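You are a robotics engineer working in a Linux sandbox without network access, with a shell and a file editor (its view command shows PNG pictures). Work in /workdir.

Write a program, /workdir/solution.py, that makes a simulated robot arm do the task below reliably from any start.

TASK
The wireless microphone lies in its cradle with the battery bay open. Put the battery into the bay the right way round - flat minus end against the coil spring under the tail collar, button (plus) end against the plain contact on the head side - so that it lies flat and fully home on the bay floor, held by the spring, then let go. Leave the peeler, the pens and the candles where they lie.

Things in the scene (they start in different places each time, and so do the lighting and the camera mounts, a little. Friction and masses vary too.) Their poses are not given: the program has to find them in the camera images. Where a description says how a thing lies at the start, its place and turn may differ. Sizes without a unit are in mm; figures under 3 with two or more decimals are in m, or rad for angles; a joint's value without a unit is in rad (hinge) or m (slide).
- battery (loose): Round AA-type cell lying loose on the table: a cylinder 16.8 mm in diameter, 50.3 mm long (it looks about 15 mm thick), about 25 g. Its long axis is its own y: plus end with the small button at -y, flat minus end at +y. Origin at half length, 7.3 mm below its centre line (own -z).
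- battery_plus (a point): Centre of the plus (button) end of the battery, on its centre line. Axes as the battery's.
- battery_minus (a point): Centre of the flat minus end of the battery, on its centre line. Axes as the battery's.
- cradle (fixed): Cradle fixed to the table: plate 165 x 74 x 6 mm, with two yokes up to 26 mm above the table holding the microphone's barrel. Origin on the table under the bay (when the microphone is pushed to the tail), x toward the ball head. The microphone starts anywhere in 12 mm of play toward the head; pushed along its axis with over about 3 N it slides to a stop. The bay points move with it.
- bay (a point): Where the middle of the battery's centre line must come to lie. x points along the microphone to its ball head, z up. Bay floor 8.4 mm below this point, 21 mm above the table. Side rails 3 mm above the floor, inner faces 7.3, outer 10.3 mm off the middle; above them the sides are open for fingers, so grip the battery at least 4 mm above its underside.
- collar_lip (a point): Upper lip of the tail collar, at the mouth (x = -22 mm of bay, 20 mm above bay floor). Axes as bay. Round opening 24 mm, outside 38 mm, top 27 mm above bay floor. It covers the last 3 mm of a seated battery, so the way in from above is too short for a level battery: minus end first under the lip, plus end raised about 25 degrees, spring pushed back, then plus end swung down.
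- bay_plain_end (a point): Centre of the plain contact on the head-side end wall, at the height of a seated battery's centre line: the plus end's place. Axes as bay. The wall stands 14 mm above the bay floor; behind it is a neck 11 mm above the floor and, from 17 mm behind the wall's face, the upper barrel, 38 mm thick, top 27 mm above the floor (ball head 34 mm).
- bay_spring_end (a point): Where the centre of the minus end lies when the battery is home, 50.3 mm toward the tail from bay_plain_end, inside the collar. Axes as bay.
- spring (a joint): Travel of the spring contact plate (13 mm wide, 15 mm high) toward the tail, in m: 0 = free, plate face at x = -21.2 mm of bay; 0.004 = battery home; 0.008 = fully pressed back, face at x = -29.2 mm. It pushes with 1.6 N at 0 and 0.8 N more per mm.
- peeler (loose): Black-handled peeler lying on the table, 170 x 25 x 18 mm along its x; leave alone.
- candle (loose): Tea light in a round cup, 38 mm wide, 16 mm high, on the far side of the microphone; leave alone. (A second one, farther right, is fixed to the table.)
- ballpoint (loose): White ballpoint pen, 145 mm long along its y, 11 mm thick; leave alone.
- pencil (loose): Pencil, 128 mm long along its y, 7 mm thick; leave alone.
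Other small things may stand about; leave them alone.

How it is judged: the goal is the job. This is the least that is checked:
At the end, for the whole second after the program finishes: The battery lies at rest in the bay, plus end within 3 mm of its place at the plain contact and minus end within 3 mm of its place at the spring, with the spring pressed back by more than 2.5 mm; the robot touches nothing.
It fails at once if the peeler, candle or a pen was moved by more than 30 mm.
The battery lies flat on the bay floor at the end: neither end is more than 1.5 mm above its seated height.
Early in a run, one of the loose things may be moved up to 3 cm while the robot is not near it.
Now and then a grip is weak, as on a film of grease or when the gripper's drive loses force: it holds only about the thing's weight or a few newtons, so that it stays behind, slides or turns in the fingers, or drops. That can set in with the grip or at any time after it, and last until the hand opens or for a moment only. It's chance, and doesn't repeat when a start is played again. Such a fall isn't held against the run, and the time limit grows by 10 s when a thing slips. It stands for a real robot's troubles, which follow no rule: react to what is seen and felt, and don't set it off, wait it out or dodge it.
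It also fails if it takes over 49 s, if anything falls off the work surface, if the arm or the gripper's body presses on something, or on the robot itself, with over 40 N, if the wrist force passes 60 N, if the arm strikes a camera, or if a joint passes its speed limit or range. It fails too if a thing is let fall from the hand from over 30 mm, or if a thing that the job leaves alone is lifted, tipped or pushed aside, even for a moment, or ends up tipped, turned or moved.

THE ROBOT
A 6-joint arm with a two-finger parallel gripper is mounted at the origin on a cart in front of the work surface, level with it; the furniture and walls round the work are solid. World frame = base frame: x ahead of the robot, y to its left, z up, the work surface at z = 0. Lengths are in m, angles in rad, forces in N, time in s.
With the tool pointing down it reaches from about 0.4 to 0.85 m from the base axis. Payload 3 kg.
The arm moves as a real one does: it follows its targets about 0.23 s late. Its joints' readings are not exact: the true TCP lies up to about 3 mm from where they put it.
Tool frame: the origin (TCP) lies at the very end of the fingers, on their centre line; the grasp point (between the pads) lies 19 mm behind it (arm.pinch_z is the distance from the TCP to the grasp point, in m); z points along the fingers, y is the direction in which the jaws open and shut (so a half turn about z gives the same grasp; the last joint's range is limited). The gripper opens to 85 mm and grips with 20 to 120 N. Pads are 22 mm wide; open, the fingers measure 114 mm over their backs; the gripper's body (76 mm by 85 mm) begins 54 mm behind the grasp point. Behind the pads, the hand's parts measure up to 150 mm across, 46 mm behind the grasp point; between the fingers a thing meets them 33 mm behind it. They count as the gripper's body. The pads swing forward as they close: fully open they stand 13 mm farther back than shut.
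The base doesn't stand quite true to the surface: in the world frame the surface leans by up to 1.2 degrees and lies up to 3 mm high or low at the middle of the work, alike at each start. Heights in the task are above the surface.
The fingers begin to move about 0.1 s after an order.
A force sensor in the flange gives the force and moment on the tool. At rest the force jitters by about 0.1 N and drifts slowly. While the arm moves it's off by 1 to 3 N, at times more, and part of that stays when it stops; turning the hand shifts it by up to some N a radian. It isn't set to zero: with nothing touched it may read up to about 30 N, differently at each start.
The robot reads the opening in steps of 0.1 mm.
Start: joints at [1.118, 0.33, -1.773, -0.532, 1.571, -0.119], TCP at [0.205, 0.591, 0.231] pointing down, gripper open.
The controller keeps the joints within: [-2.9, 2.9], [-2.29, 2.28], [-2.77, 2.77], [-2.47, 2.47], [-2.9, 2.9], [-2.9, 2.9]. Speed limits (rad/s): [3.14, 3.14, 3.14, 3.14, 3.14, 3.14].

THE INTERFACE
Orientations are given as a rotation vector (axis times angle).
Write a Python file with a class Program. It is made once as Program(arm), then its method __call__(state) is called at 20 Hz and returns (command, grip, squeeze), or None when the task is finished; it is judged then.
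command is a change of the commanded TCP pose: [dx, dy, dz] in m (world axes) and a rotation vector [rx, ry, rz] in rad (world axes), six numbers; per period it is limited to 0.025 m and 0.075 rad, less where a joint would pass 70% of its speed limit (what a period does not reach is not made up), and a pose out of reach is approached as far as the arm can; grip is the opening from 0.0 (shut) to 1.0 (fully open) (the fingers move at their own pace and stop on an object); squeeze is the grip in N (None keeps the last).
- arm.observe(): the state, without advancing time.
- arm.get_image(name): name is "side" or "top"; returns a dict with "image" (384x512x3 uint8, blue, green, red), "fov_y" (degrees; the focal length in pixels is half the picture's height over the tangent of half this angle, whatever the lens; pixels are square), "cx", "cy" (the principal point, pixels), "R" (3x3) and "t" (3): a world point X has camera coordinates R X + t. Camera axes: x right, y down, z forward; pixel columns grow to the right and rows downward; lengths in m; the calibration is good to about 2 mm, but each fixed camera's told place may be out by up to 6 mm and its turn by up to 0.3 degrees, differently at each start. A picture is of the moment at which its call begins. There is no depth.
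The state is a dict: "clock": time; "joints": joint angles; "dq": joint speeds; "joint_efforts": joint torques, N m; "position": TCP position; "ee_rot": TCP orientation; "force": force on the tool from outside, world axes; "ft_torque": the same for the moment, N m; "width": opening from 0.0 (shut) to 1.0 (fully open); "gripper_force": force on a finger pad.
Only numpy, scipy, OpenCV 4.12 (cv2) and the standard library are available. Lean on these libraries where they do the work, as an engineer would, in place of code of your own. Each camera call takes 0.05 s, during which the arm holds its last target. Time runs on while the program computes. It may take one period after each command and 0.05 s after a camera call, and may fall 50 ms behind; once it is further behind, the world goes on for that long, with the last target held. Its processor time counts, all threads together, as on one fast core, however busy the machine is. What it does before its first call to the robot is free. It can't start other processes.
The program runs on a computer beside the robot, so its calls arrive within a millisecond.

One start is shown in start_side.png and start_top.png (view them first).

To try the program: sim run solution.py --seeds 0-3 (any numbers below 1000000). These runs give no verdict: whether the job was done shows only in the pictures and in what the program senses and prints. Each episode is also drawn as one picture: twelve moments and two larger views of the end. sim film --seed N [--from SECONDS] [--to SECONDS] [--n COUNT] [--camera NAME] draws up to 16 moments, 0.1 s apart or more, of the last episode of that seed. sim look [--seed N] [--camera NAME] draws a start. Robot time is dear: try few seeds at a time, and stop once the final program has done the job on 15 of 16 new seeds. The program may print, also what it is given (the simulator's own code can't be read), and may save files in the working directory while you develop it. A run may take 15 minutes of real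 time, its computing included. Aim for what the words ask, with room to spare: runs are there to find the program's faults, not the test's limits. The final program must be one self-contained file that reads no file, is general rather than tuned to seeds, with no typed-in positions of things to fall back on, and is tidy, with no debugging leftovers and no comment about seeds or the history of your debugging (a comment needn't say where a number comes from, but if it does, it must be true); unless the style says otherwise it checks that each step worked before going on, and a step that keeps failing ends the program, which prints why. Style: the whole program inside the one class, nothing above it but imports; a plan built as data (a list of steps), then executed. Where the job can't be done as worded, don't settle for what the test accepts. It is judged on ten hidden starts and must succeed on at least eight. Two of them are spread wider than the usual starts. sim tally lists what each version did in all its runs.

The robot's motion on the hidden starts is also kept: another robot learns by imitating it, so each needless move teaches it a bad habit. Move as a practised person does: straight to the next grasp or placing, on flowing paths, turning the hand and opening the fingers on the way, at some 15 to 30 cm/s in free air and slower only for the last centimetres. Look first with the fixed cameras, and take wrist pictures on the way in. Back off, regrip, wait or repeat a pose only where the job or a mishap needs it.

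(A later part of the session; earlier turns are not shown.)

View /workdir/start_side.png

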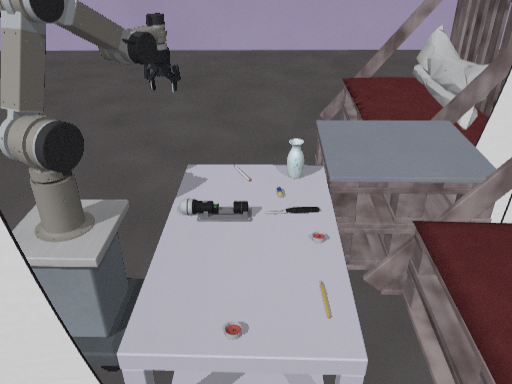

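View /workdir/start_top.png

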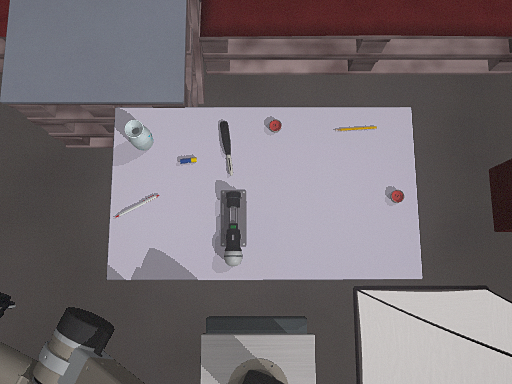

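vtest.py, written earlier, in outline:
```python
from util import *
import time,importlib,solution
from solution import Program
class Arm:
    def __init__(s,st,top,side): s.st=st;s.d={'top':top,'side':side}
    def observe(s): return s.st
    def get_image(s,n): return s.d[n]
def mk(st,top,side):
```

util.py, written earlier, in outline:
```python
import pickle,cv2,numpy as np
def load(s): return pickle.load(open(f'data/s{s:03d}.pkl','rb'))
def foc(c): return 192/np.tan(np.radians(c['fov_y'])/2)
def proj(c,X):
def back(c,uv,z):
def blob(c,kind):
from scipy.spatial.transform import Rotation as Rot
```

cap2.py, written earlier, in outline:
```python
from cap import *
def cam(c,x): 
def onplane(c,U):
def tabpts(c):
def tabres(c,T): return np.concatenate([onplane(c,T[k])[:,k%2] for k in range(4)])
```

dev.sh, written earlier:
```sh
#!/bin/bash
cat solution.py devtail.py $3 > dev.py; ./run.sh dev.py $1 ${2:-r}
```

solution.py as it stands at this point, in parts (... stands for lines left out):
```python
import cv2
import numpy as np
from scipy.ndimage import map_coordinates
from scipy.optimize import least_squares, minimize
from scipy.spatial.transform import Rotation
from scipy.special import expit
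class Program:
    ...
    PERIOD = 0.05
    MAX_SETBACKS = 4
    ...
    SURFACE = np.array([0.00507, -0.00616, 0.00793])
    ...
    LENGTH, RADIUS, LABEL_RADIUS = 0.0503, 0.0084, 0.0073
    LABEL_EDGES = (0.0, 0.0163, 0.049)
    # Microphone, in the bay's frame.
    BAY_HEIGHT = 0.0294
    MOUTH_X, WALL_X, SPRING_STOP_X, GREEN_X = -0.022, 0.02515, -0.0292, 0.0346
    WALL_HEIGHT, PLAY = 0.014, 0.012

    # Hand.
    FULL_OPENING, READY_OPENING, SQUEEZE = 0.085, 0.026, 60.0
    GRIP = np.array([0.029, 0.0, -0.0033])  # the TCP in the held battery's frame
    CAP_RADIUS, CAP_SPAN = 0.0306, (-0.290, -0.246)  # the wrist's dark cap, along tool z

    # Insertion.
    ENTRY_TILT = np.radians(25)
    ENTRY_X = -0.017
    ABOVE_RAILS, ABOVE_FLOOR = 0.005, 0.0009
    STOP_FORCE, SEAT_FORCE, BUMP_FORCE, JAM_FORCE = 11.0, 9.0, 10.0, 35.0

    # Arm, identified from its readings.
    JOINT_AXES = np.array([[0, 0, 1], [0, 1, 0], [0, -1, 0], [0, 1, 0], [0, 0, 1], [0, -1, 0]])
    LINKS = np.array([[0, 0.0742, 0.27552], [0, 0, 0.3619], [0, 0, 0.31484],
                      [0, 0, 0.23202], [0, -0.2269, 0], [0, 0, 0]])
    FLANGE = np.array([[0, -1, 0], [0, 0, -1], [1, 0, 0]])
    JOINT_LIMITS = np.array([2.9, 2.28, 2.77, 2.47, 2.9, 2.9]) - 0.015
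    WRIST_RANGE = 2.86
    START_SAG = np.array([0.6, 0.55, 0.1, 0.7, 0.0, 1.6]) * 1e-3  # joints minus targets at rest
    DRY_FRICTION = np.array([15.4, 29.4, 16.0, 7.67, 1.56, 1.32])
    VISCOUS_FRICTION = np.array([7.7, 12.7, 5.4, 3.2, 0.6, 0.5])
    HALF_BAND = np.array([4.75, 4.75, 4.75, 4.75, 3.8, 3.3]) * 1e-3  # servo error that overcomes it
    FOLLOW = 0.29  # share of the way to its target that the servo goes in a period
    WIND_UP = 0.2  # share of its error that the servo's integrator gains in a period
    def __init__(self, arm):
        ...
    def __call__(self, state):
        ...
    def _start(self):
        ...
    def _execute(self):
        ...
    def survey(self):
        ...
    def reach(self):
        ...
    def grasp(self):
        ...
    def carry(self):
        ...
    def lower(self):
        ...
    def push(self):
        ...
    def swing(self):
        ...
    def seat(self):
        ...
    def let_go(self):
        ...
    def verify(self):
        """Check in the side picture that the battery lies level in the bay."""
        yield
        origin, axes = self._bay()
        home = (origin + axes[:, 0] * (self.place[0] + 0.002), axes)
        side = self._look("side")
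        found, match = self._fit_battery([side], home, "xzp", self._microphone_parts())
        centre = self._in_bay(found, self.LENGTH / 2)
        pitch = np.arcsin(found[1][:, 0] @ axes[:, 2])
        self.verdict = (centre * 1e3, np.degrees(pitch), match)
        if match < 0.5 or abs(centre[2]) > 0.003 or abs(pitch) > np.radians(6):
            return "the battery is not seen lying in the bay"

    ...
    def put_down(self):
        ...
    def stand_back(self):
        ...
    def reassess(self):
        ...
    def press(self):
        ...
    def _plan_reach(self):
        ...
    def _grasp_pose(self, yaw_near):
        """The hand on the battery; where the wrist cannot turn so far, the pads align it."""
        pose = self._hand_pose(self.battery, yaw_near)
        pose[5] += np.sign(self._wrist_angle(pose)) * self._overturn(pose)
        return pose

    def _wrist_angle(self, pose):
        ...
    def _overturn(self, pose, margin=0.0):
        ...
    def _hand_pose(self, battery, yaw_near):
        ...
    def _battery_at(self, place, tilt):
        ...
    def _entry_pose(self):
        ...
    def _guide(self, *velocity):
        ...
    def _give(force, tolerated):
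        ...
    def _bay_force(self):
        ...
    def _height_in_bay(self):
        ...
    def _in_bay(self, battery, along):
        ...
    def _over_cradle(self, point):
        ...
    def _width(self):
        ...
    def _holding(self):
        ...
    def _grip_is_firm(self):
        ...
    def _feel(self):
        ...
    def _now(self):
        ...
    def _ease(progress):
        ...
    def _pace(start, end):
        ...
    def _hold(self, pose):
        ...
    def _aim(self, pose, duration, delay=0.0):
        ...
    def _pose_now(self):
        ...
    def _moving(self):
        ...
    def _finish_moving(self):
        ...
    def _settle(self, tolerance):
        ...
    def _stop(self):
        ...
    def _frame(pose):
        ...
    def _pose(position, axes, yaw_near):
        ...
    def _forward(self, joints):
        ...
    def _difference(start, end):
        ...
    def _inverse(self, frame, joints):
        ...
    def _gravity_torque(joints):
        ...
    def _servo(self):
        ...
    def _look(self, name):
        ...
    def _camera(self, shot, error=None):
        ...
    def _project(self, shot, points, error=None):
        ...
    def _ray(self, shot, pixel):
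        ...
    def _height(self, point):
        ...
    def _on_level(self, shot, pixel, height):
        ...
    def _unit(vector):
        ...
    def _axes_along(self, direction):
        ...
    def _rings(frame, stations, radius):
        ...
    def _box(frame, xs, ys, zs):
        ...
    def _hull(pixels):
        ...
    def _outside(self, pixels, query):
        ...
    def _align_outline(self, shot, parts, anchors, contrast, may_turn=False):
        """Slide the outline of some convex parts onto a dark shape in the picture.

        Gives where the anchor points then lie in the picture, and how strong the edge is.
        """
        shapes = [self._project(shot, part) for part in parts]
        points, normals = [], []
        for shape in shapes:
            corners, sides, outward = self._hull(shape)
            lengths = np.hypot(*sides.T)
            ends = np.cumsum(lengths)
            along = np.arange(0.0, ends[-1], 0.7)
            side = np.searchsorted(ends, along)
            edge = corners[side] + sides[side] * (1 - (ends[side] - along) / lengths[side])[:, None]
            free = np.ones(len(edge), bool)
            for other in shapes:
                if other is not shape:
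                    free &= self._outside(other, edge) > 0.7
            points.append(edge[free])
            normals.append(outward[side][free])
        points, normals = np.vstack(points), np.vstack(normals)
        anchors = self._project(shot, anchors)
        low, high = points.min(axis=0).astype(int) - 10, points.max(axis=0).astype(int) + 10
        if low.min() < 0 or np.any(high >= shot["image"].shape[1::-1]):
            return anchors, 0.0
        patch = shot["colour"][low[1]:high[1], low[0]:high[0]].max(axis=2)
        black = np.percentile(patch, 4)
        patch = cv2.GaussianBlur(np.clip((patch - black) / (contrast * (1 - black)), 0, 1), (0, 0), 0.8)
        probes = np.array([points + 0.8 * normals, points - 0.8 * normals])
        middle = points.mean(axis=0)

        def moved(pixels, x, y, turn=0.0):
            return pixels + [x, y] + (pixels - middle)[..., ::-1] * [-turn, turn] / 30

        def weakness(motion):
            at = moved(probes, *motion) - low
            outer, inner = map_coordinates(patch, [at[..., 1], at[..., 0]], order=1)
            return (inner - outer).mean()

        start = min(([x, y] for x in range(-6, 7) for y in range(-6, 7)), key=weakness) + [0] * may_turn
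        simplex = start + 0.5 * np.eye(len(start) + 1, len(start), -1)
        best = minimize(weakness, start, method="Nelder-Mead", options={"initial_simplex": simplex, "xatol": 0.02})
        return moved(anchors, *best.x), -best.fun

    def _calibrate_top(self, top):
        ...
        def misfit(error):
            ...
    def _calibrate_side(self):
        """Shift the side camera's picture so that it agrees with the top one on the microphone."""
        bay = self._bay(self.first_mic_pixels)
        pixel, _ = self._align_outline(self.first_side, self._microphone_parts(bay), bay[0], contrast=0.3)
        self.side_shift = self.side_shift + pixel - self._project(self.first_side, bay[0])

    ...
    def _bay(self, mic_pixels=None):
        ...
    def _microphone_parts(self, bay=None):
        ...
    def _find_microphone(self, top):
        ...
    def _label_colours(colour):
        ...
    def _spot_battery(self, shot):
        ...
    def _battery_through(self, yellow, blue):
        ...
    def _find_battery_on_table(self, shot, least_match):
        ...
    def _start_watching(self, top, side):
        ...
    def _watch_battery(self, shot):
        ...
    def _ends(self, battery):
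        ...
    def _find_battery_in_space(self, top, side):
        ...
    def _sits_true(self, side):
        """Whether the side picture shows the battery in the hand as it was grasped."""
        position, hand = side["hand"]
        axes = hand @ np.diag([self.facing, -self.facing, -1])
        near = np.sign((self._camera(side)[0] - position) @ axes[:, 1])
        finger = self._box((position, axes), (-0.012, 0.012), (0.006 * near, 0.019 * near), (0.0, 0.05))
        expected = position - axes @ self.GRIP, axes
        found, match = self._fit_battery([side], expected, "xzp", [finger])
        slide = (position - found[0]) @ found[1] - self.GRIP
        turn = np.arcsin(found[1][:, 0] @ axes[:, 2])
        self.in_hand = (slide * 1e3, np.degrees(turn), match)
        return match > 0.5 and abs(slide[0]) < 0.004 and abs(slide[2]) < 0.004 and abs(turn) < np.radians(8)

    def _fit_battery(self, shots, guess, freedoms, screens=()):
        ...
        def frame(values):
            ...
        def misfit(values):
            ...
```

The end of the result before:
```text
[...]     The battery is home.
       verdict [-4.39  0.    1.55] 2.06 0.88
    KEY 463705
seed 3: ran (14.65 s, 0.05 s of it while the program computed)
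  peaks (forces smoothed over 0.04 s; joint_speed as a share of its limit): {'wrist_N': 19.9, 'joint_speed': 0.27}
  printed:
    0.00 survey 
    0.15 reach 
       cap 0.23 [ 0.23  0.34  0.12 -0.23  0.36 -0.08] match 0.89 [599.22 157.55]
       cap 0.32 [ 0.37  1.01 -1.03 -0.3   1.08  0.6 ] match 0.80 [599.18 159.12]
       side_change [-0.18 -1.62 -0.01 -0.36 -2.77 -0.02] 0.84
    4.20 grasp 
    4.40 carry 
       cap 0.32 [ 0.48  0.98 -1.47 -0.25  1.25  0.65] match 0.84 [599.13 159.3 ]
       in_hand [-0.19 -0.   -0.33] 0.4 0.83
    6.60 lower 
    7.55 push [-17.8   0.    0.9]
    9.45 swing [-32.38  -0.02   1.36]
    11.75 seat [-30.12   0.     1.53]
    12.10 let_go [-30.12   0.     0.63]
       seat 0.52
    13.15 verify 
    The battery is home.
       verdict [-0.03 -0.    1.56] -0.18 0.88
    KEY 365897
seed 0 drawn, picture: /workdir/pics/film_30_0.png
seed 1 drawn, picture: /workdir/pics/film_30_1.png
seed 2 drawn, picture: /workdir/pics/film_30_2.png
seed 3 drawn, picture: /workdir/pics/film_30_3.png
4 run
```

```bash
cd /workdir; cat > ov.py <<'E'
from vtest import *
import sys
def shotp(log,s):
    st=dict(log[0],position=s['hand'][0],ee_rot=Rot.from_matrix(s['hand'][1]).as_rotvec());p=mk(st,s,s);p.top_error=s['top_error'];p.side_shift=s['side_shift'];return p,p._look(s['name'])
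if __name__=='__main__':
  T=[]
  for n in sys.argv[1:]:
    log,sh=pickle.load(open(f'data/{n}.pkl','rb'));r=[]
    s=[s for s in sh if s['step']=='carry' and s['name']=='side'][-1];p,c=shotp(log,s);f=log[-1]['facing'];ax=s['hand'][1]@np.diag([f,-f,-1]);b=(s['hand'][0]-ax@p.GRIP,ax)
    r.append(draw(p,c,s['hand'][0],[p._rings(b,(0,.049),.0073)],R=15,k=8))
    s=sh[-2];p,c=shotp(log,s);o,A=log[-1]['bay'];r.append(draw(p,c,o,[],R=20,k=6))
    T.append(np.vstack(r))
  T+=[T[0]*0]*(-len(T)%8 if len(T)>8 else 0)
  cv2.imwrite('/tmp/c.png',np.vstack([np.hstack(T[i:i+8]) for i in range(0,len(T),8)]))
E
python3 ov.py r_0 r_1 r_2 r_3; cat > pl2.py <<'E'
from util import *
import sys
out=[]
for n in sys.argv[1:]:
    log,sh=pickle.load(open(f'data/{n}.pkl','rb'));L=[l for l in log if l['step'] in('lower','push','swing','seat','let_go') and 'Fb' in l];g=lambda k:np.array([l[k] for l in L]);t=g('clock');st=g('step')
    mk=[(t[i],st[i]) for i in range(len(t)) if i==0 or st[i]!=st[i-1]];m=g('meas')*1e3;x0=m[st=='swing',0].min() if (st=='swing').any() else -30
    plot([(n+' Fb',g('Fb')),('x-xmin,y,h meas; y,h cmd; tilt/5',np.clip(np.c_[m[:,0]-x0,m[:,1:],g('place')[:,1:]*1e3,np.degrees(g('th'))/5],-2.5,5.1))],'/tmp/t.png',t,W=900,H=190,marks=mk);out.append(cv2.imread('/tmp/t.png'))
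out+=[out[0]*0]*(len(out)%2)
cv2.imwrite('/tmp/a.png',np.vstack([np.hstack(out[i:i+2]) for i in range(0,len(out),2)]))
E
python3 pl2.py r_0 r_1 r_2 r_3
```

View /tmp/a.png

View /tmp/c.png

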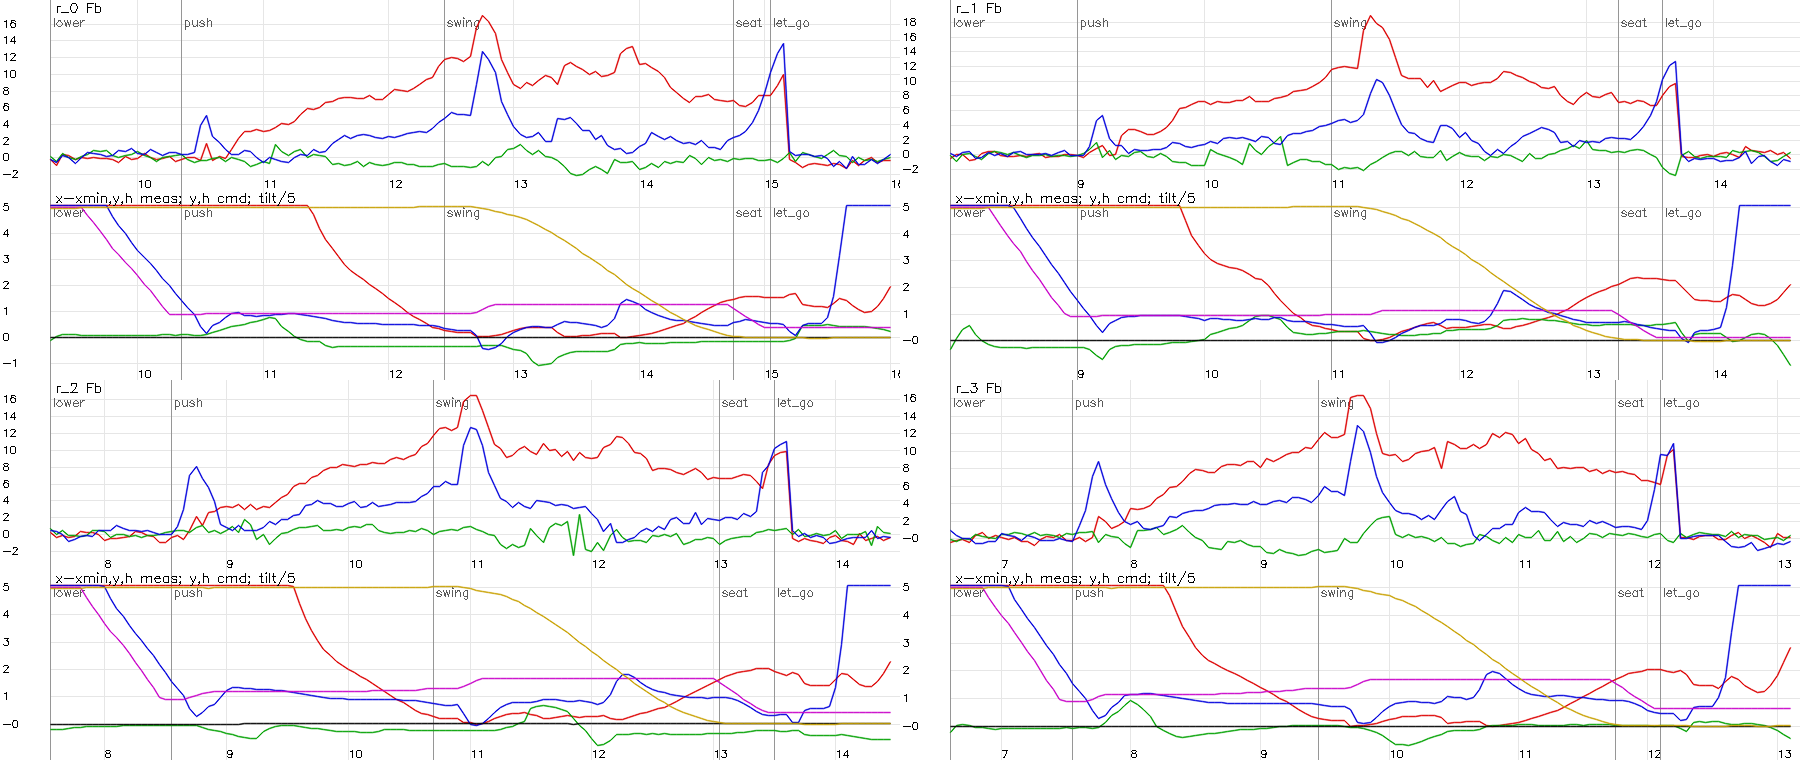

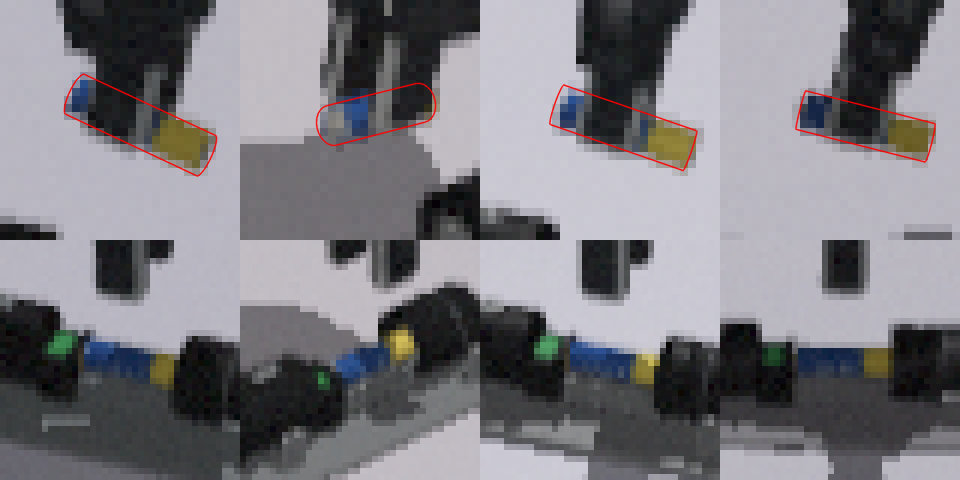

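```bash
cd /workdir; python3 - <<'E'
s=open('solution.py').read()
def rep(a,b):
    global s
    assert s.count(a)==1,(s.count(a),a); s=s.replace(a,b)
rep('''    GRIP = np.array([0.029, 0.0, -0.0033])  # the TCP in the held battery's frame
''','''    GRIP = np.array([0.029, 0.0, -0.0028])  # the TCP in the held battery's frame
    GRIP_SETTLING = 0.0005  # the grip comes out this much shallower than it is aimed
''')
rep('''        pose[5] += np.sign''','''        pose[2] -= self.GRIP_SETTLING
        pose[5] += np.sign''')
rep("0.005, 0.0009","0.0045, 0.0008")
rep("abs(centre[2]) > 0.003 or abs(pitch) > np.radians(6)","abs(centre[2]) > 0.0045 or abs(pitch) > np.radians(9)")
rep("abs(slide[0]) < 0.004 and abs(slide[2]) < 0.004 and abs(turn) < np.radians(8)","abs(slide[0]) < 0.0055 and abs(slide[2]) < 0.004 and abs(turn) < np.radians(10)")
open('solution.py','w').write(s)
E
cat > probe.py <<'E'
Dev=Program
class Program(Dev):
    def verify(s):
        r=yield from super().verify()
        if r: return r
        s.opening=0.;o,A=s._bay();H=A@np.diag([s.facing,-s.facing,-1]);res=[]
        # shut fingertips, tilted so that one edge touches: plus end, then minus end
        for x,tl in((.052,.17),(.013,-.17)):
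            R=A@Rotation.from_euler('y',tl).as_matrix();edge=o+A@[s.place[0]+x-.002*(tl>0),s.place[1],s.RADIUS+.003]
            if tl>0: edge=edge-A[:,0]*.004
            p=edge-R[:,0]*.011*np.sign(tl);g=s._pose(p,R@np.diag([s.facing,-s.facing,-1]),s.goal[5])
            s.in_air=True;s.delicate=False;s._aim(g+[0,0,.012,0,0,0],.9);s._aim(g,.6,.8);yield from s._finish_moving();yield from s._settle(.0005);s.in_air=False;s.delicate=True
            for i in range(100):
                if s.force[2]>1.6:break
                s._hold(s.goal-[0,0,.0001,0,0,0]);yield
            Rm=Rotation.from_rotvec(s.state['ee_rot']).as_matrix()@np.diag([s.facing,-s.facing,-1]);res.append(((s.state['position']+Rm[:,0]*.011*np.sign(tl)-o)@A[:,2]-s.RADIUS)*1e3)
            s._stop();s._aim(s.goal+[0,0,.012,0,0,0],.5);yield from s._finish_moving()
        print('   PROBE plus,minus above seated',np.array(res))
        s._aim(s.goal+[0,0,.04,0,0,0],.6);yield from s._finish_moving()
E
./dev.sh 4-11 r probe.py | grep -v -e drawn -e KEY -e printed
```

```text
seed 4: ran (27.2 s, 0.05 s of it while the program computed)
  peaks (forces smoothed over 0.04 s; joint_speed as a share of its limit): {'wrist_N': 18.04, 'joint_speed': 0.51}
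    0.00 survey 
    0.15 reach 
       cap 0.20 [ 2.09 -0.58  0.01 -2.   -0.6  -0.6 ] match 0.88 [528.66 314.5 ]
       cap 0.21 [ 2.11 -0.66  0.18 -2.19 -0.64 -0.55] match 0.85 [528.99 314.28]
       side_change [ 0.59 -1.67 -0.02  0.5  -1.53 -0.02] 0.82
    5.55 grasp 
    5.80 carry 
       cap 0.39 [ 2.18 -1.5   2.59 -3.65 -0.77  3.43] match 0.82 [530.18 313.56]
       in_hand [ 1.41 -0.   -1.99] -2.46 0.82
    9.60 lower 
    10.40 push [-17.8   0.    0.8]
    12.45 swing [-37.48   0.     0.8 ]
    14.70 seat [-35.08  -0.01   0.78]
    15.10 let_go [-35.08  -0.01  -0.25]
       seat -0.22
    16.10 verify 
       verdict [-6.96 -0.    2.96] -0.88 0.82
       PROBE plus,minus above seated [-1.4  -0.73]
    The battery is home.
seed 5: ran (25.1 s)
  peaks (forces smoothed over 0.04 s; joint_speed as a share of its limit): {'wrist_N': 17.54, 'joint_speed': 0.36}
    0.00 survey 
    0.15 reach 
       cap 0.18 [ 0.2   0.77  0.31 -0.18  0.84 -0.21] match 0.87 [436.   279.98]
       cap 0.32 [ 0.35 -0.4   2.63 -0.59  0.12 -0.11] match 0.87 [436.85 278.22]
       side_change [ 0.92 -0.19 -0.01  0.33 -0.52 -0.01] 0.78
    3.55 grasp 
    3.75 carry 
       cap 0.40 [ 0.14 -0.85  6.17 -0.58 -0.37  0.2 ] match 0.78 [436.85 277.7 ]
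       in_hand [-1.75 -0.   -2.62] 0.59 0.82
    7.40 lower 
    8.30 push [-17.8   0.    0.8]
    9.90 swing [-32.9    0.     0.82]
    12.15 seat [-30.87   0.     0.84]
    12.60 let_go [-30.87   0.    -0.26]
       seat -0.16
    13.65 verify 
       verdict [ 1.78 -0.    3.3 ] 3.23 0.85
       PROBE plus,minus above seated [-1.45 -0.82]
    The battery is home.
seed 6: ran (26.15 s)
  peaks (forces smoothed over 0.04 s; joint_speed as a share of its limit): {'wrist_N': 18.76, 'joint_speed': 0.54}
    0.00 survey 
    0.15 reach 
       cap 0.23 [ 1.05 -0.15  0.04 -1.03 -0.2  -0.27] match 0.89 [483.47 173.84]
       cap 0.39 [ 0.99 -0.02 -0.27 -0.81 -0.12 -0.43] match 0.78 [483.09 174.04]
       side_change [ 0.03 -0.15 -0.   -0.15 -0.15 -0.  ] 0.82
    4.55 grasp 
    4.75 carry 
       cap 0.36 [ 0.65  0.11 -1.59 -0.2  -0.05 -5.03] match 0.82 [482.47 174.36]
       in_hand [ 2.13  0.   -0.67] -0.32 0.86
    8.05 lower 
    8.95 push [-17.8   0.    0.8]
    11.40 swing [-41.94   0.     0.8 ]
    13.65 seat [-39.43   0.02   0.75]
    14.05 let_go [-39.43   0.02  -0.23]
       seat -0.09
    15.05 verify 
       verdict [-12.64   0.     0.74] 0.02 0.9
       PROBE plus,minus above seated [-1.32 -0.7 ]
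    The battery is home.
seed 7: stopped at 49.00 s: out of time (49.0 s, 0.64 s of it while the program computed)
  peaks (forces smoothed over 0.04 s; joint_speed as a share of its limit): {'wrist_N': 5.38, 'joint_speed': 0.31}
    0.00 survey 
    0.15 reach 
       cap 0.36 [ 1.06 -0.35  0.04 -1.   -0.34 -0.2 ] match 0.89 [573.89  89.79]
       cap 0.35 [ 0.93 -0.35  0.45 -0.09 -0.68 -3.91] match 0.60 [572.89  89.24]
       side_change [ 0.22 -0.91 -0.01 -0.64 -2.8  -0.02] 0.84
    4.45 grasp 
    4.65 carry 
       cap 0.37 [ 0.94 -0.24  0.65  0.27 -0.88 -5.4 ] match 0.84 [572.56  89.06]
    carry: the battery has shifted in the fingers
    6.00 put_down 
       in_hand [-0.17  0.   -6.5 ] 5.8 0.83
    10.00 let_go [0. 0. 0.]
    11.00 stand_back 
    12.30 reassess 
    12.35 reach 
       cap 0.24 [ 1.12 -0.06  0.12  0.24 -1.06 -4.29] match 0.88 [574.05  91.25]
       cap 0.35 [ 1.15 -0.05  0.26  0.25 -1.04 -4.36] match 0.81 [574.1   91.27]
       side_change [ 0.22 -0.95 -0.01 -0.42 -2.34 -0.02] 0.83
    15.01 grasp 
    15.21 carry 
       cap 0.38 [ 1.16 -0.04  0.27  0.37 -1.06 -4.86] match 0.83 [573.99  91.25]
    carry: the battery has shifted in the fingers
    16.61 put_down 
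       in_hand [ 1.36  0.   -4.5 ] -0.05 0.81
    20.61 let_go [0. 0. 0.]
    21.61 stand_back 
    22.91 reassess 
    22.96 reach 
       cap 0.24 [ 1.32  0.08 -0.11  0.36 -1.18 -4.08] match 0.88 [575.34  93.56]
       cap 0.35 [ 1.35  0.04 -0.1   0.38 -1.14 -4.16] match 0.79 [575.36  93.56]
       side_change [ 0.35 -0.34 -0.   -0.85 -2.94 -0.02] 0.85
    25.63 grasp 
    25.83 carry 
       cap 0.36 [ 1.42  0.06 -0.1   0.5  -1.16 -4.4 ] match 0.85 [575.28  93.55]
    carry: the battery has shifted in the fingers
    27.23 put_down 
       in_hand [ 1.68 -0.   -4.01] -1.37 0.78
    31.23 let_go [0. 0. 0.]
    32.23 stand_back 
    33.53 reassess 
    33.58 reach 
       cap 0.24 [ 1.48  0.11 -0.27  0.51 -1.21 -4.15] match 0.89 [576.49  95.6 ]
       cap 0.35 [ 1.52  0.04 -0.29  0.53 -1.15 -4.21] match 0.81 [576.5   95.61]
       side_change [ 0.33 -0.77 -0.01 -0.61 -2.77 -0.02] 0.82
    36.26 grasp 
    36.46 carry 
       cap 0.36 [ 1.63  0.12 -0.23  0.72 -1.24 -4.55] match 0.82 [576.38  95.56]
    carry: the battery has shifted in the fingers
    37.81 put_down 
       in_hand [ 1.52  0.   -4.61] 0.37 0.79
    41.81 let_go [0. 0. 0.]
    42.81 stand_back 
    44.11 reassess 
    44.16 reach 
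       cap 0.24 [ 1.76  0.21 -0.45  0.75 -1.33 -4.04] match 0.89 [577.81  97.89]
       cap 0.35 [ 1.81  0.1  -0.52  0.78 -1.23 -4.08] match 0.81 [577.81  97.91]
       side_change [ 0.38 -0.69 -0.01 -0.52 -2.59 -0.02] 0.83
    46.83 grasp 
    47.03 carry 
       cap 0.37 [ 1.9   0.13 -0.52  0.9  -1.25 -4.22] match 0.83 [577.75  97.9 ]
       in_hand [ 2.1   0.   -3.98] -2.81 0.8
seed 8: ran (26.4 s)
  peaks (forces smoothed over 0.04 s; joint_speed as a share of its limit): {'wrist_N': 19.29, 'joint_speed': 0.45}
    0.00 survey 
    0.15 reach 
       cap 0.34 [ 0.83  0.15  0.07 -0.79  0.14 -0.21] match 0.88 [458.68  89.62]
       cap 0.37 [ 0.95  0.34 -1.13 -0.52  0.21 -0.76] match 0.73 [458.33  89.92]
       side_change [ 0.55 -0.83 -0.01 -0.26 -1.16 -0.01] 0.74
    4.15 grasp 
    4.35 carry 
       cap 0.36 [ 1.15  0.41 -1.98 -0.56  0.47  0.23] match 0.74 [458.45  90.19]
       in_hand [ 0.78 -0.   -2.41] -1.58 0.77
    7.70 lower 
    8.65 push [-17.8   0.    0.8]
    11.15 swing [-40.78   0.01   0.8 ]
    13.40 seat [-38.14   0.1    0.69]
    13.80 let_go [-38.14   0.1   -0.33]
       seat -0.02
    14.80 verify 
       verdict [-11.11   0.     3.53] -4.7 0.77
       PROBE plus,minus above seated [-1.29 -0.82]
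    The battery is home.
seed 9: ran (25.6 s)
  peaks (forces smoothed over 0.04 s; joint_speed as a share of its limit): {'wrist_N': 19.85, 'joint_speed': 0.35}
    0.00 survey 
    0.15 reach 
       cap 0.18 [-2.72 -1.42 -0.7   2.67 -1.48  0.92] match 0.87 [563.13 259.73]
       cap 0.29 [-2.8  -1.66 -0.21  2.51 -1.62  0.84] match 0.74 [563.38 259.39]
       side_change [ 0.25  0.05 -0.    0.41  0.39  0.  ] 0.82
    3.75 grasp 
    3.95 carry 
       cap 0.35 [-3.66 -2.48  2.53  2.43 -2.05 -0.33] match 0.82 [563.39 258.44]
       in_hand [ 0.29 -0.   -0.26] -0.57 0.83
    7.45 lower 
    8.40 push [-17.8   0.    0.8]
    10.60 swing [-39.6   -0.05   0.87]
    12.90 seat [-37.38  -0.01   1.02]
    13.35 let_go [-37.38  -0.01  -0.15]
       seat -0.06
    14.40 verify 
       verdict [-8.37  0.    2.07] -1.64 0.79
       PROBE plus,minus above seated [-1.17 -0.6 ]
    The battery is home.
seed 10: ran (27.1 s)
  peaks (forces smoothed over 0.04 s; joint_speed as a share of its limit): {'wrist_N': 20.78, 'joint_speed': 0.42}
    0.00 survey 
    0.15 reach 
       cap 0.28 [ 0.18 -0.81 -0.23 -0.17 -0.87 -0.02] match 0.88 [573.62 178.21]
       cap 0.47 [ 0.21 -0.97  0.24 -0.45 -0.95  0.18] match 0.87 [574.06 178.  ]
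       side_change [ 0.11 -0.94 -0.01  0.53 -0.82 -0.01] 0.79
    4.30 grasp 
    4.50 carry 
       cap 0.45 [ 0.02 -1.1   1.01 -0.4  -1.02 -0.21] match 0.79 [573.99 177.87]
       in_hand [ 1.   -0.   -1.99] -0.25 0.87
    7.70 lower 
    9.50 push [-17.8    0.31   0.8 ]
    11.85 swing [-32.78   0.29   1.27]
    14.20 seat [-30.6    0.32   1.51]
    14.85 let_go [-30.6    0.35  -0.23]
       seat -0.02
    15.90 verify 
       verdict [-1.04 -0.    3.  ] 1.72 0.84
       PROBE plus,minus above seated [-1.21 -0.7 ]
    The battery is home.
seed 11: ran (36.45 s, 0.25 s of it while the program computed)
  peaks (forces smoothed over 0.04 s; joint_speed as a share of its limit): {'wrist_N': 19.78, 'joint_speed': 0.35}
    0.00 survey 
    0.15 reach 
       cap 0.38 [ 5.37 -0.79  0.12 -4.38 -0.86 -0.53] match 0.90 [568.2  125.02]
       cap 0.42 [ 7.29 -0.46 -1.91 -1.97 -0.71 -2.46] match 0.76 [566.61 125.34]
       side_change [ 0.01  0.03  0.    0.11 -0.1  -0.  ] 0.87
    4.40 grasp 
    4.60 carry 
       cap 0.41 [ 5.6  -0.71  0.96 -2.88 -1.34 -4.6 ] match 0.87 [566.9  124.49]
    carry: the battery has shifted in the fingers
    6.45 put_down 
       in_hand [-0.26  0.   -4.  ] 3.54 0.93
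    11.15 let_go [0. 0. 0.]
    12.15 stand_back 
    13.40 reassess 
    13.45 reach 
       cap 0.30 [ 5.56 -0.83  1.47 -2.84 -1.24 -3.61] match 0.90 [567.7  123.73]
       cap 0.37 [ 5.51 -0.89  1.86 -2.75 -1.4  -3.65] match 0.89 [567.59 123.48]
       side_change [-0.05 -0.03  0.   -0.14  0.09  0.  ] 0.86
    16.10 grasp 
    16.30 carry 
       cap 0.41 [ 5.42 -0.91  2.08 -2.81 -1.45 -3.6 ] match 0.86 [567.61 123.43]
       in_hand [ 0.12  0.   -3.89] 3.92 0.92
    18.95 lower 
    19.85 push [-17.8   0.    0.8]
    21.65 swing [-32.1    0.01   0.8 ]
    23.95 seat [-29.84  -0.02   0.87]
    24.30 let_go [-29.84  -0.02  -0.  ]
       seat 0.03
    25.30 verify 
       verdict [-0.92  0.    2.14] 0.07 0.82
       PROBE plus,minus above seated [-1.26 -0.83]
    The battery is home.
8 run
```

```bash
cd /workdir; cat > ov2.py <<'E'
from ov import *
T=[]
for n in sys.argv[1:]:
    log,sh=pickle.load(open(f'data/{n}.pkl','rb'));r=[]
    s=[s for s in sh if s['step']=='carry' and s['name']=='side'][0];p,c=shotp(log,s);l=[l for l in log if l['step']=='carry' and l['clock']>=s['t_']-.06][0];f=l['facing'];ax=s['hand'][1]@np.diag([f,-f,-1]);b=(s['hand'][0]-ax@p.GRIP,ax)
    r.append(draw(p,c,s['hand'][0],[p._rings(b,(0,.049),.0073)],R=20,k=8))
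    c=shotp(log,dict(sh[1],top_error=s['top_error'],side_shift=s['side_shift']))[1];r.append(draw(p,c,l['bay'][0]+l['bay'][1][:,0]*.01,p._microphone_parts(l['bay']),R=32,k=5))
    T.append(np.vstack(r))
cv2.imwrite('/tmp/c.png',np.vstack([np.hstack(T[i:i+6]) for i in range(0,len(T),6)]))
E
python3 ov2.py r_7 r_11 r_5 r_8 r_10 r_3
```

View /tmp/c.png

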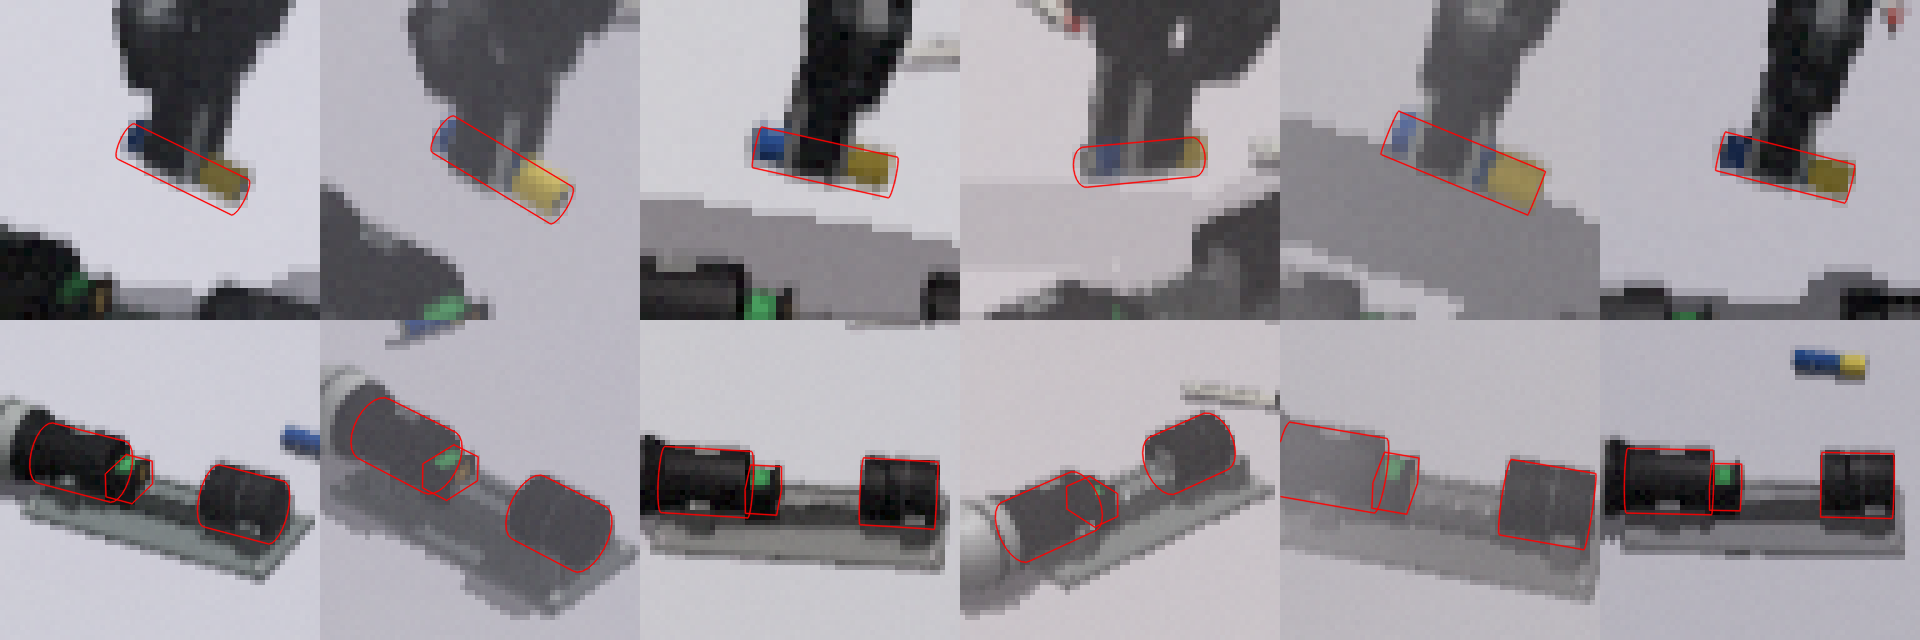

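```bash
cd /workdir; cat > sidetest.py <<'E'
from ov import *
import solution,re
src=open('solution.py').read()
def variant(edit):
    ns={};exec(edit(src),ns);return ns['Program']
up=lambda s:s.replace("        anchors = self._project(shot, anchors)\n","        anchors = self._project(shot, anchors)\n        if shot['name']=='side': points,normals=points[normals[:,1]<.4],normals[normals[:,1]<.4]\n")
con=lambda c:(lambda s:s.replace("bay[0], contrast=0.3)","bay[0], contrast=%g)"%c))
V={'cur':lambda s:s,'c.15':con(.15),'c.7':con(.7),'up.3':up,'up.6':lambda s:up(con(.6)(s)),'up1':lambda s:up(con(1.)(s))}
import vtest
for name,ed in V.items():
    vtest.Program=variant(ed);rows=[]
    for n in sys.argv[1:]:
        log,sh=pickle.load(open(f'data/{n}.pkl','rb'))
        s=[s for s in sh if s['step']=='carry' and s['name']=='side'][0]
        p,top=shotp(log,sh[0]);p._find_microphone(top);p.first_mic_pixels=p.mic_pixels;p.first_side=shotp(log,sh[1])[1];p.top_error=s['top_error'];p._calibrate_side();p.facing=[l for l in log if l['step']=='carry'][0]['facing']
        p._sits_true(shotp(log,s)[1]);r=[p.in_hand[0][0],p.in_hand[0][2],p.in_hand[1]]
        v=[s for s in sh if s['step']=='verify']
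        if v:
            o,A=p._bay();x=[l for l in log if l['step']=='verify'][0]['place'][0]+.002
            f,m=p._fit_battery([shotp(log,v[0])[1]],(o+A[:,0]*x,A),'xzp',p._microphone_parts());r+=[(p._in_bay(f,0)[0]-x)*1e3,p._in_bay(f,.025)[2]*1e3,np.degrees(f[1][:,0]@A[:,2])]
        else:r+=[np.nan]*3
        rows.append(r)
    rows=np.array(rows);print(name,np.nanmean(rows,0),np.nanstd(rows,0),'\n   ',rows[:,1],'\n   ',rows[:,4])
E
python3 sidetest.py r_{0..11}
cat > capt.py <<'E'
from ov import *
import cap2
ref=np.array([818.6,817.5,-472.5,-472.1,300.7,302.5,430.9,429.5])
for n in sys.argv[1:]:
    log,sh=pickle.load(open(f'data/{n}.pkl','rb'));T=cap2.tabpts(sh[0]);e=[s for s in sh if s['step']=='carry' and s['name']=='side'][0]['top_error']
    print(n,cap2.tabres(cap2.cam(sh[0],e),T)*1e3-ref,'raw',cap2.tabres(sh[0],T)*1e3-ref)
E
python3 capt.py r_{0..11}
```

```text
cur [ 0.71 -2.05 -0.07  2.17  2.16  0.62] [1.31 1.68 2.78 1.64 0.92 2.46] 
    [-0.5  -1.58 -1.21 -0.83 -1.99 -2.62 -0.67 -6.5  -2.41 -0.26 -1.99 -4.  ] 
    [2.16 0.73 1.54 1.56 2.96 3.29 0.74  nan 3.54 2.08 3.   2.12]
c.15 [ 1.3  -0.78 -0.69  1.92  1.    0.67] [1.27 1.63 2.   1.73 1.37 2.54] 
    [ 1.39 -1.24  0.92  1.61 -1.36 -0.65  0.21 -2.86 -2.33  0.28 -1.59 -3.71] 
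    [ 0.43 -0.09 -0.56 -1.08  2.27  1.37 -0.51   nan  3.17  1.57  2.6   1.85]
c.7 [ 0.67 -1.57 -0.55  2.31  1.95  0.5 ] [1.4  1.34 2.41 1.72 0.75 2.64] 
    [-0.35 -1.8  -0.33 -0.88 -1.04 -2.74 -0.88 -4.49 -1.38  0.15 -1.49 -3.63] 
    [1.99 0.4  2.06 1.63 1.99 3.57 1.41  nan 2.56 1.66 2.43 1.77]
up.3 [ 0.54 -2.39 -0.61  2.22  2.84  0.67] [1.31 1.18 2.1  1.62 0.86 2.45] 
    [-1.91 -1.94 -2.21 -0.89 -2.18 -2.75 -1.79 -5.03 -2.44 -0.77 -2.38 -4.35] 
    [3.49 1.08 3.95 1.66 3.14 3.44 1.99  nan 3.56 2.58 3.4  2.89]
up.6 [ 0.58 -1.86 -0.45  2.3   2.3   0.56] [1.51 1.22 2.33 1.73 0.75 2.49] 
    [-1.33 -1.32 -1.16 -0.92 -1.42 -2.53 -1.32 -4.48 -1.61 -0.22 -1.83 -4.17] 
    [2.78 0.43 2.9  1.68 2.39 3.36 1.92  nan 2.61 2.09 2.81 2.33]
up1 [ 0.67 -0.82 -0.42  2.38  1.22  0.55] [1.38 1.1  2.04 1.72 0.7  2.66] 
    [-0.23 -0.77 -0.08  0.04 -0.21 -1.35 -0.42 -3.   -0.98  0.79 -0.66 -2.97] 
    [ 1.64 -0.53  1.8   0.66  1.05  2.11  0.96   nan  1.91  1.04  1.62  1.14]
plane [ 5.07 -6.16  7.93] [ 0.02 -0.04  0.01 -0.1   0.12  0.06 -0.07]
r_0 [-1.56  0.43  1.19  0.03  1.06 -0.47 -1.47 -0.5 ] raw [3.96 3.65 0.6  0.8  2.76 3.27 1.79 1.72]
r_1 [ 0.55  1.53  0.2   0.25  1.78  1.19 -0.85 -0.26] raw [-6.15 -4.4  10.61  9.33 -2.8  -5.08  7.31  8.51]
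r_2 [ 0.1   1.66  0.19 -0.7   1.85  0.24 -0.98  0.1 ] raw [5.32 6.29 2.4  1.86 5.31 3.85 3.46 4.63]
r_3 [-1.77  3.18 -0.59 -2.87  3.02 -1.13 -2.4  -0.11] raw [-2.01  2.63 -4.17 -6.15  1.78 -1.75 -4.63 -2.72]
r_4 [-0.1   1.5   0.45  0.01  1.55  0.62 -1.61 -0.53] raw [-7.45 -8.58  4.32  4.67 -6.7  -5.32  1.19  0.48]
r_5 [ 0.41  0.59 -1.42 -1.44 -0.46 -0.62 -0.06 -0.  ] raw [-2.77 -2.79  2.32  2.26 -1.34 -1.42 -0.44 -0.5 ]
r_6 [ 1.22  2.56 -1.69 -1.61  1.31  0.65 -1.07 -0.29] raw [-0.86  4.26 -1.31 -3.31  2.32 -1.91 -1.68  1.13]
r_7 [ 3.45  3.29 -0.36  0.26  2.5   2.09  0.17  1.15] raw [ 0.85  4.63  2.49  0.87  4.06 -0.3   0.36  3.61]
r_8 [-0.18  1.16  0.72 -0.16  1.15 -0.34 -0.35  0.62] raw [-1.45 -0.23 -1.09 -1.93 -0.94 -2.2  -0.79 -0.02]
r_9 [-0.06  0.77 -3.27 -3.44  0.04 -0.14 -1.85 -1.86] raw [6.49 7.26 3.09 3.02 7.32 6.65 2.88 3.43]
r_10 [ 0.06  0.14  2.01  1.71  0.87 -0.26  0.89  1.54] raw [-0.9  -0.81  5.22  4.7   0.51 -0.89  3.16  3.92]
r_11 [ 1.43  1.31 -2.25 -1.91  1.69  2.21 -1.79 -2.15] raw [-10.38  -7.18   2.13   0.06  -5.83  -8.75  -0.59   0.67]
```

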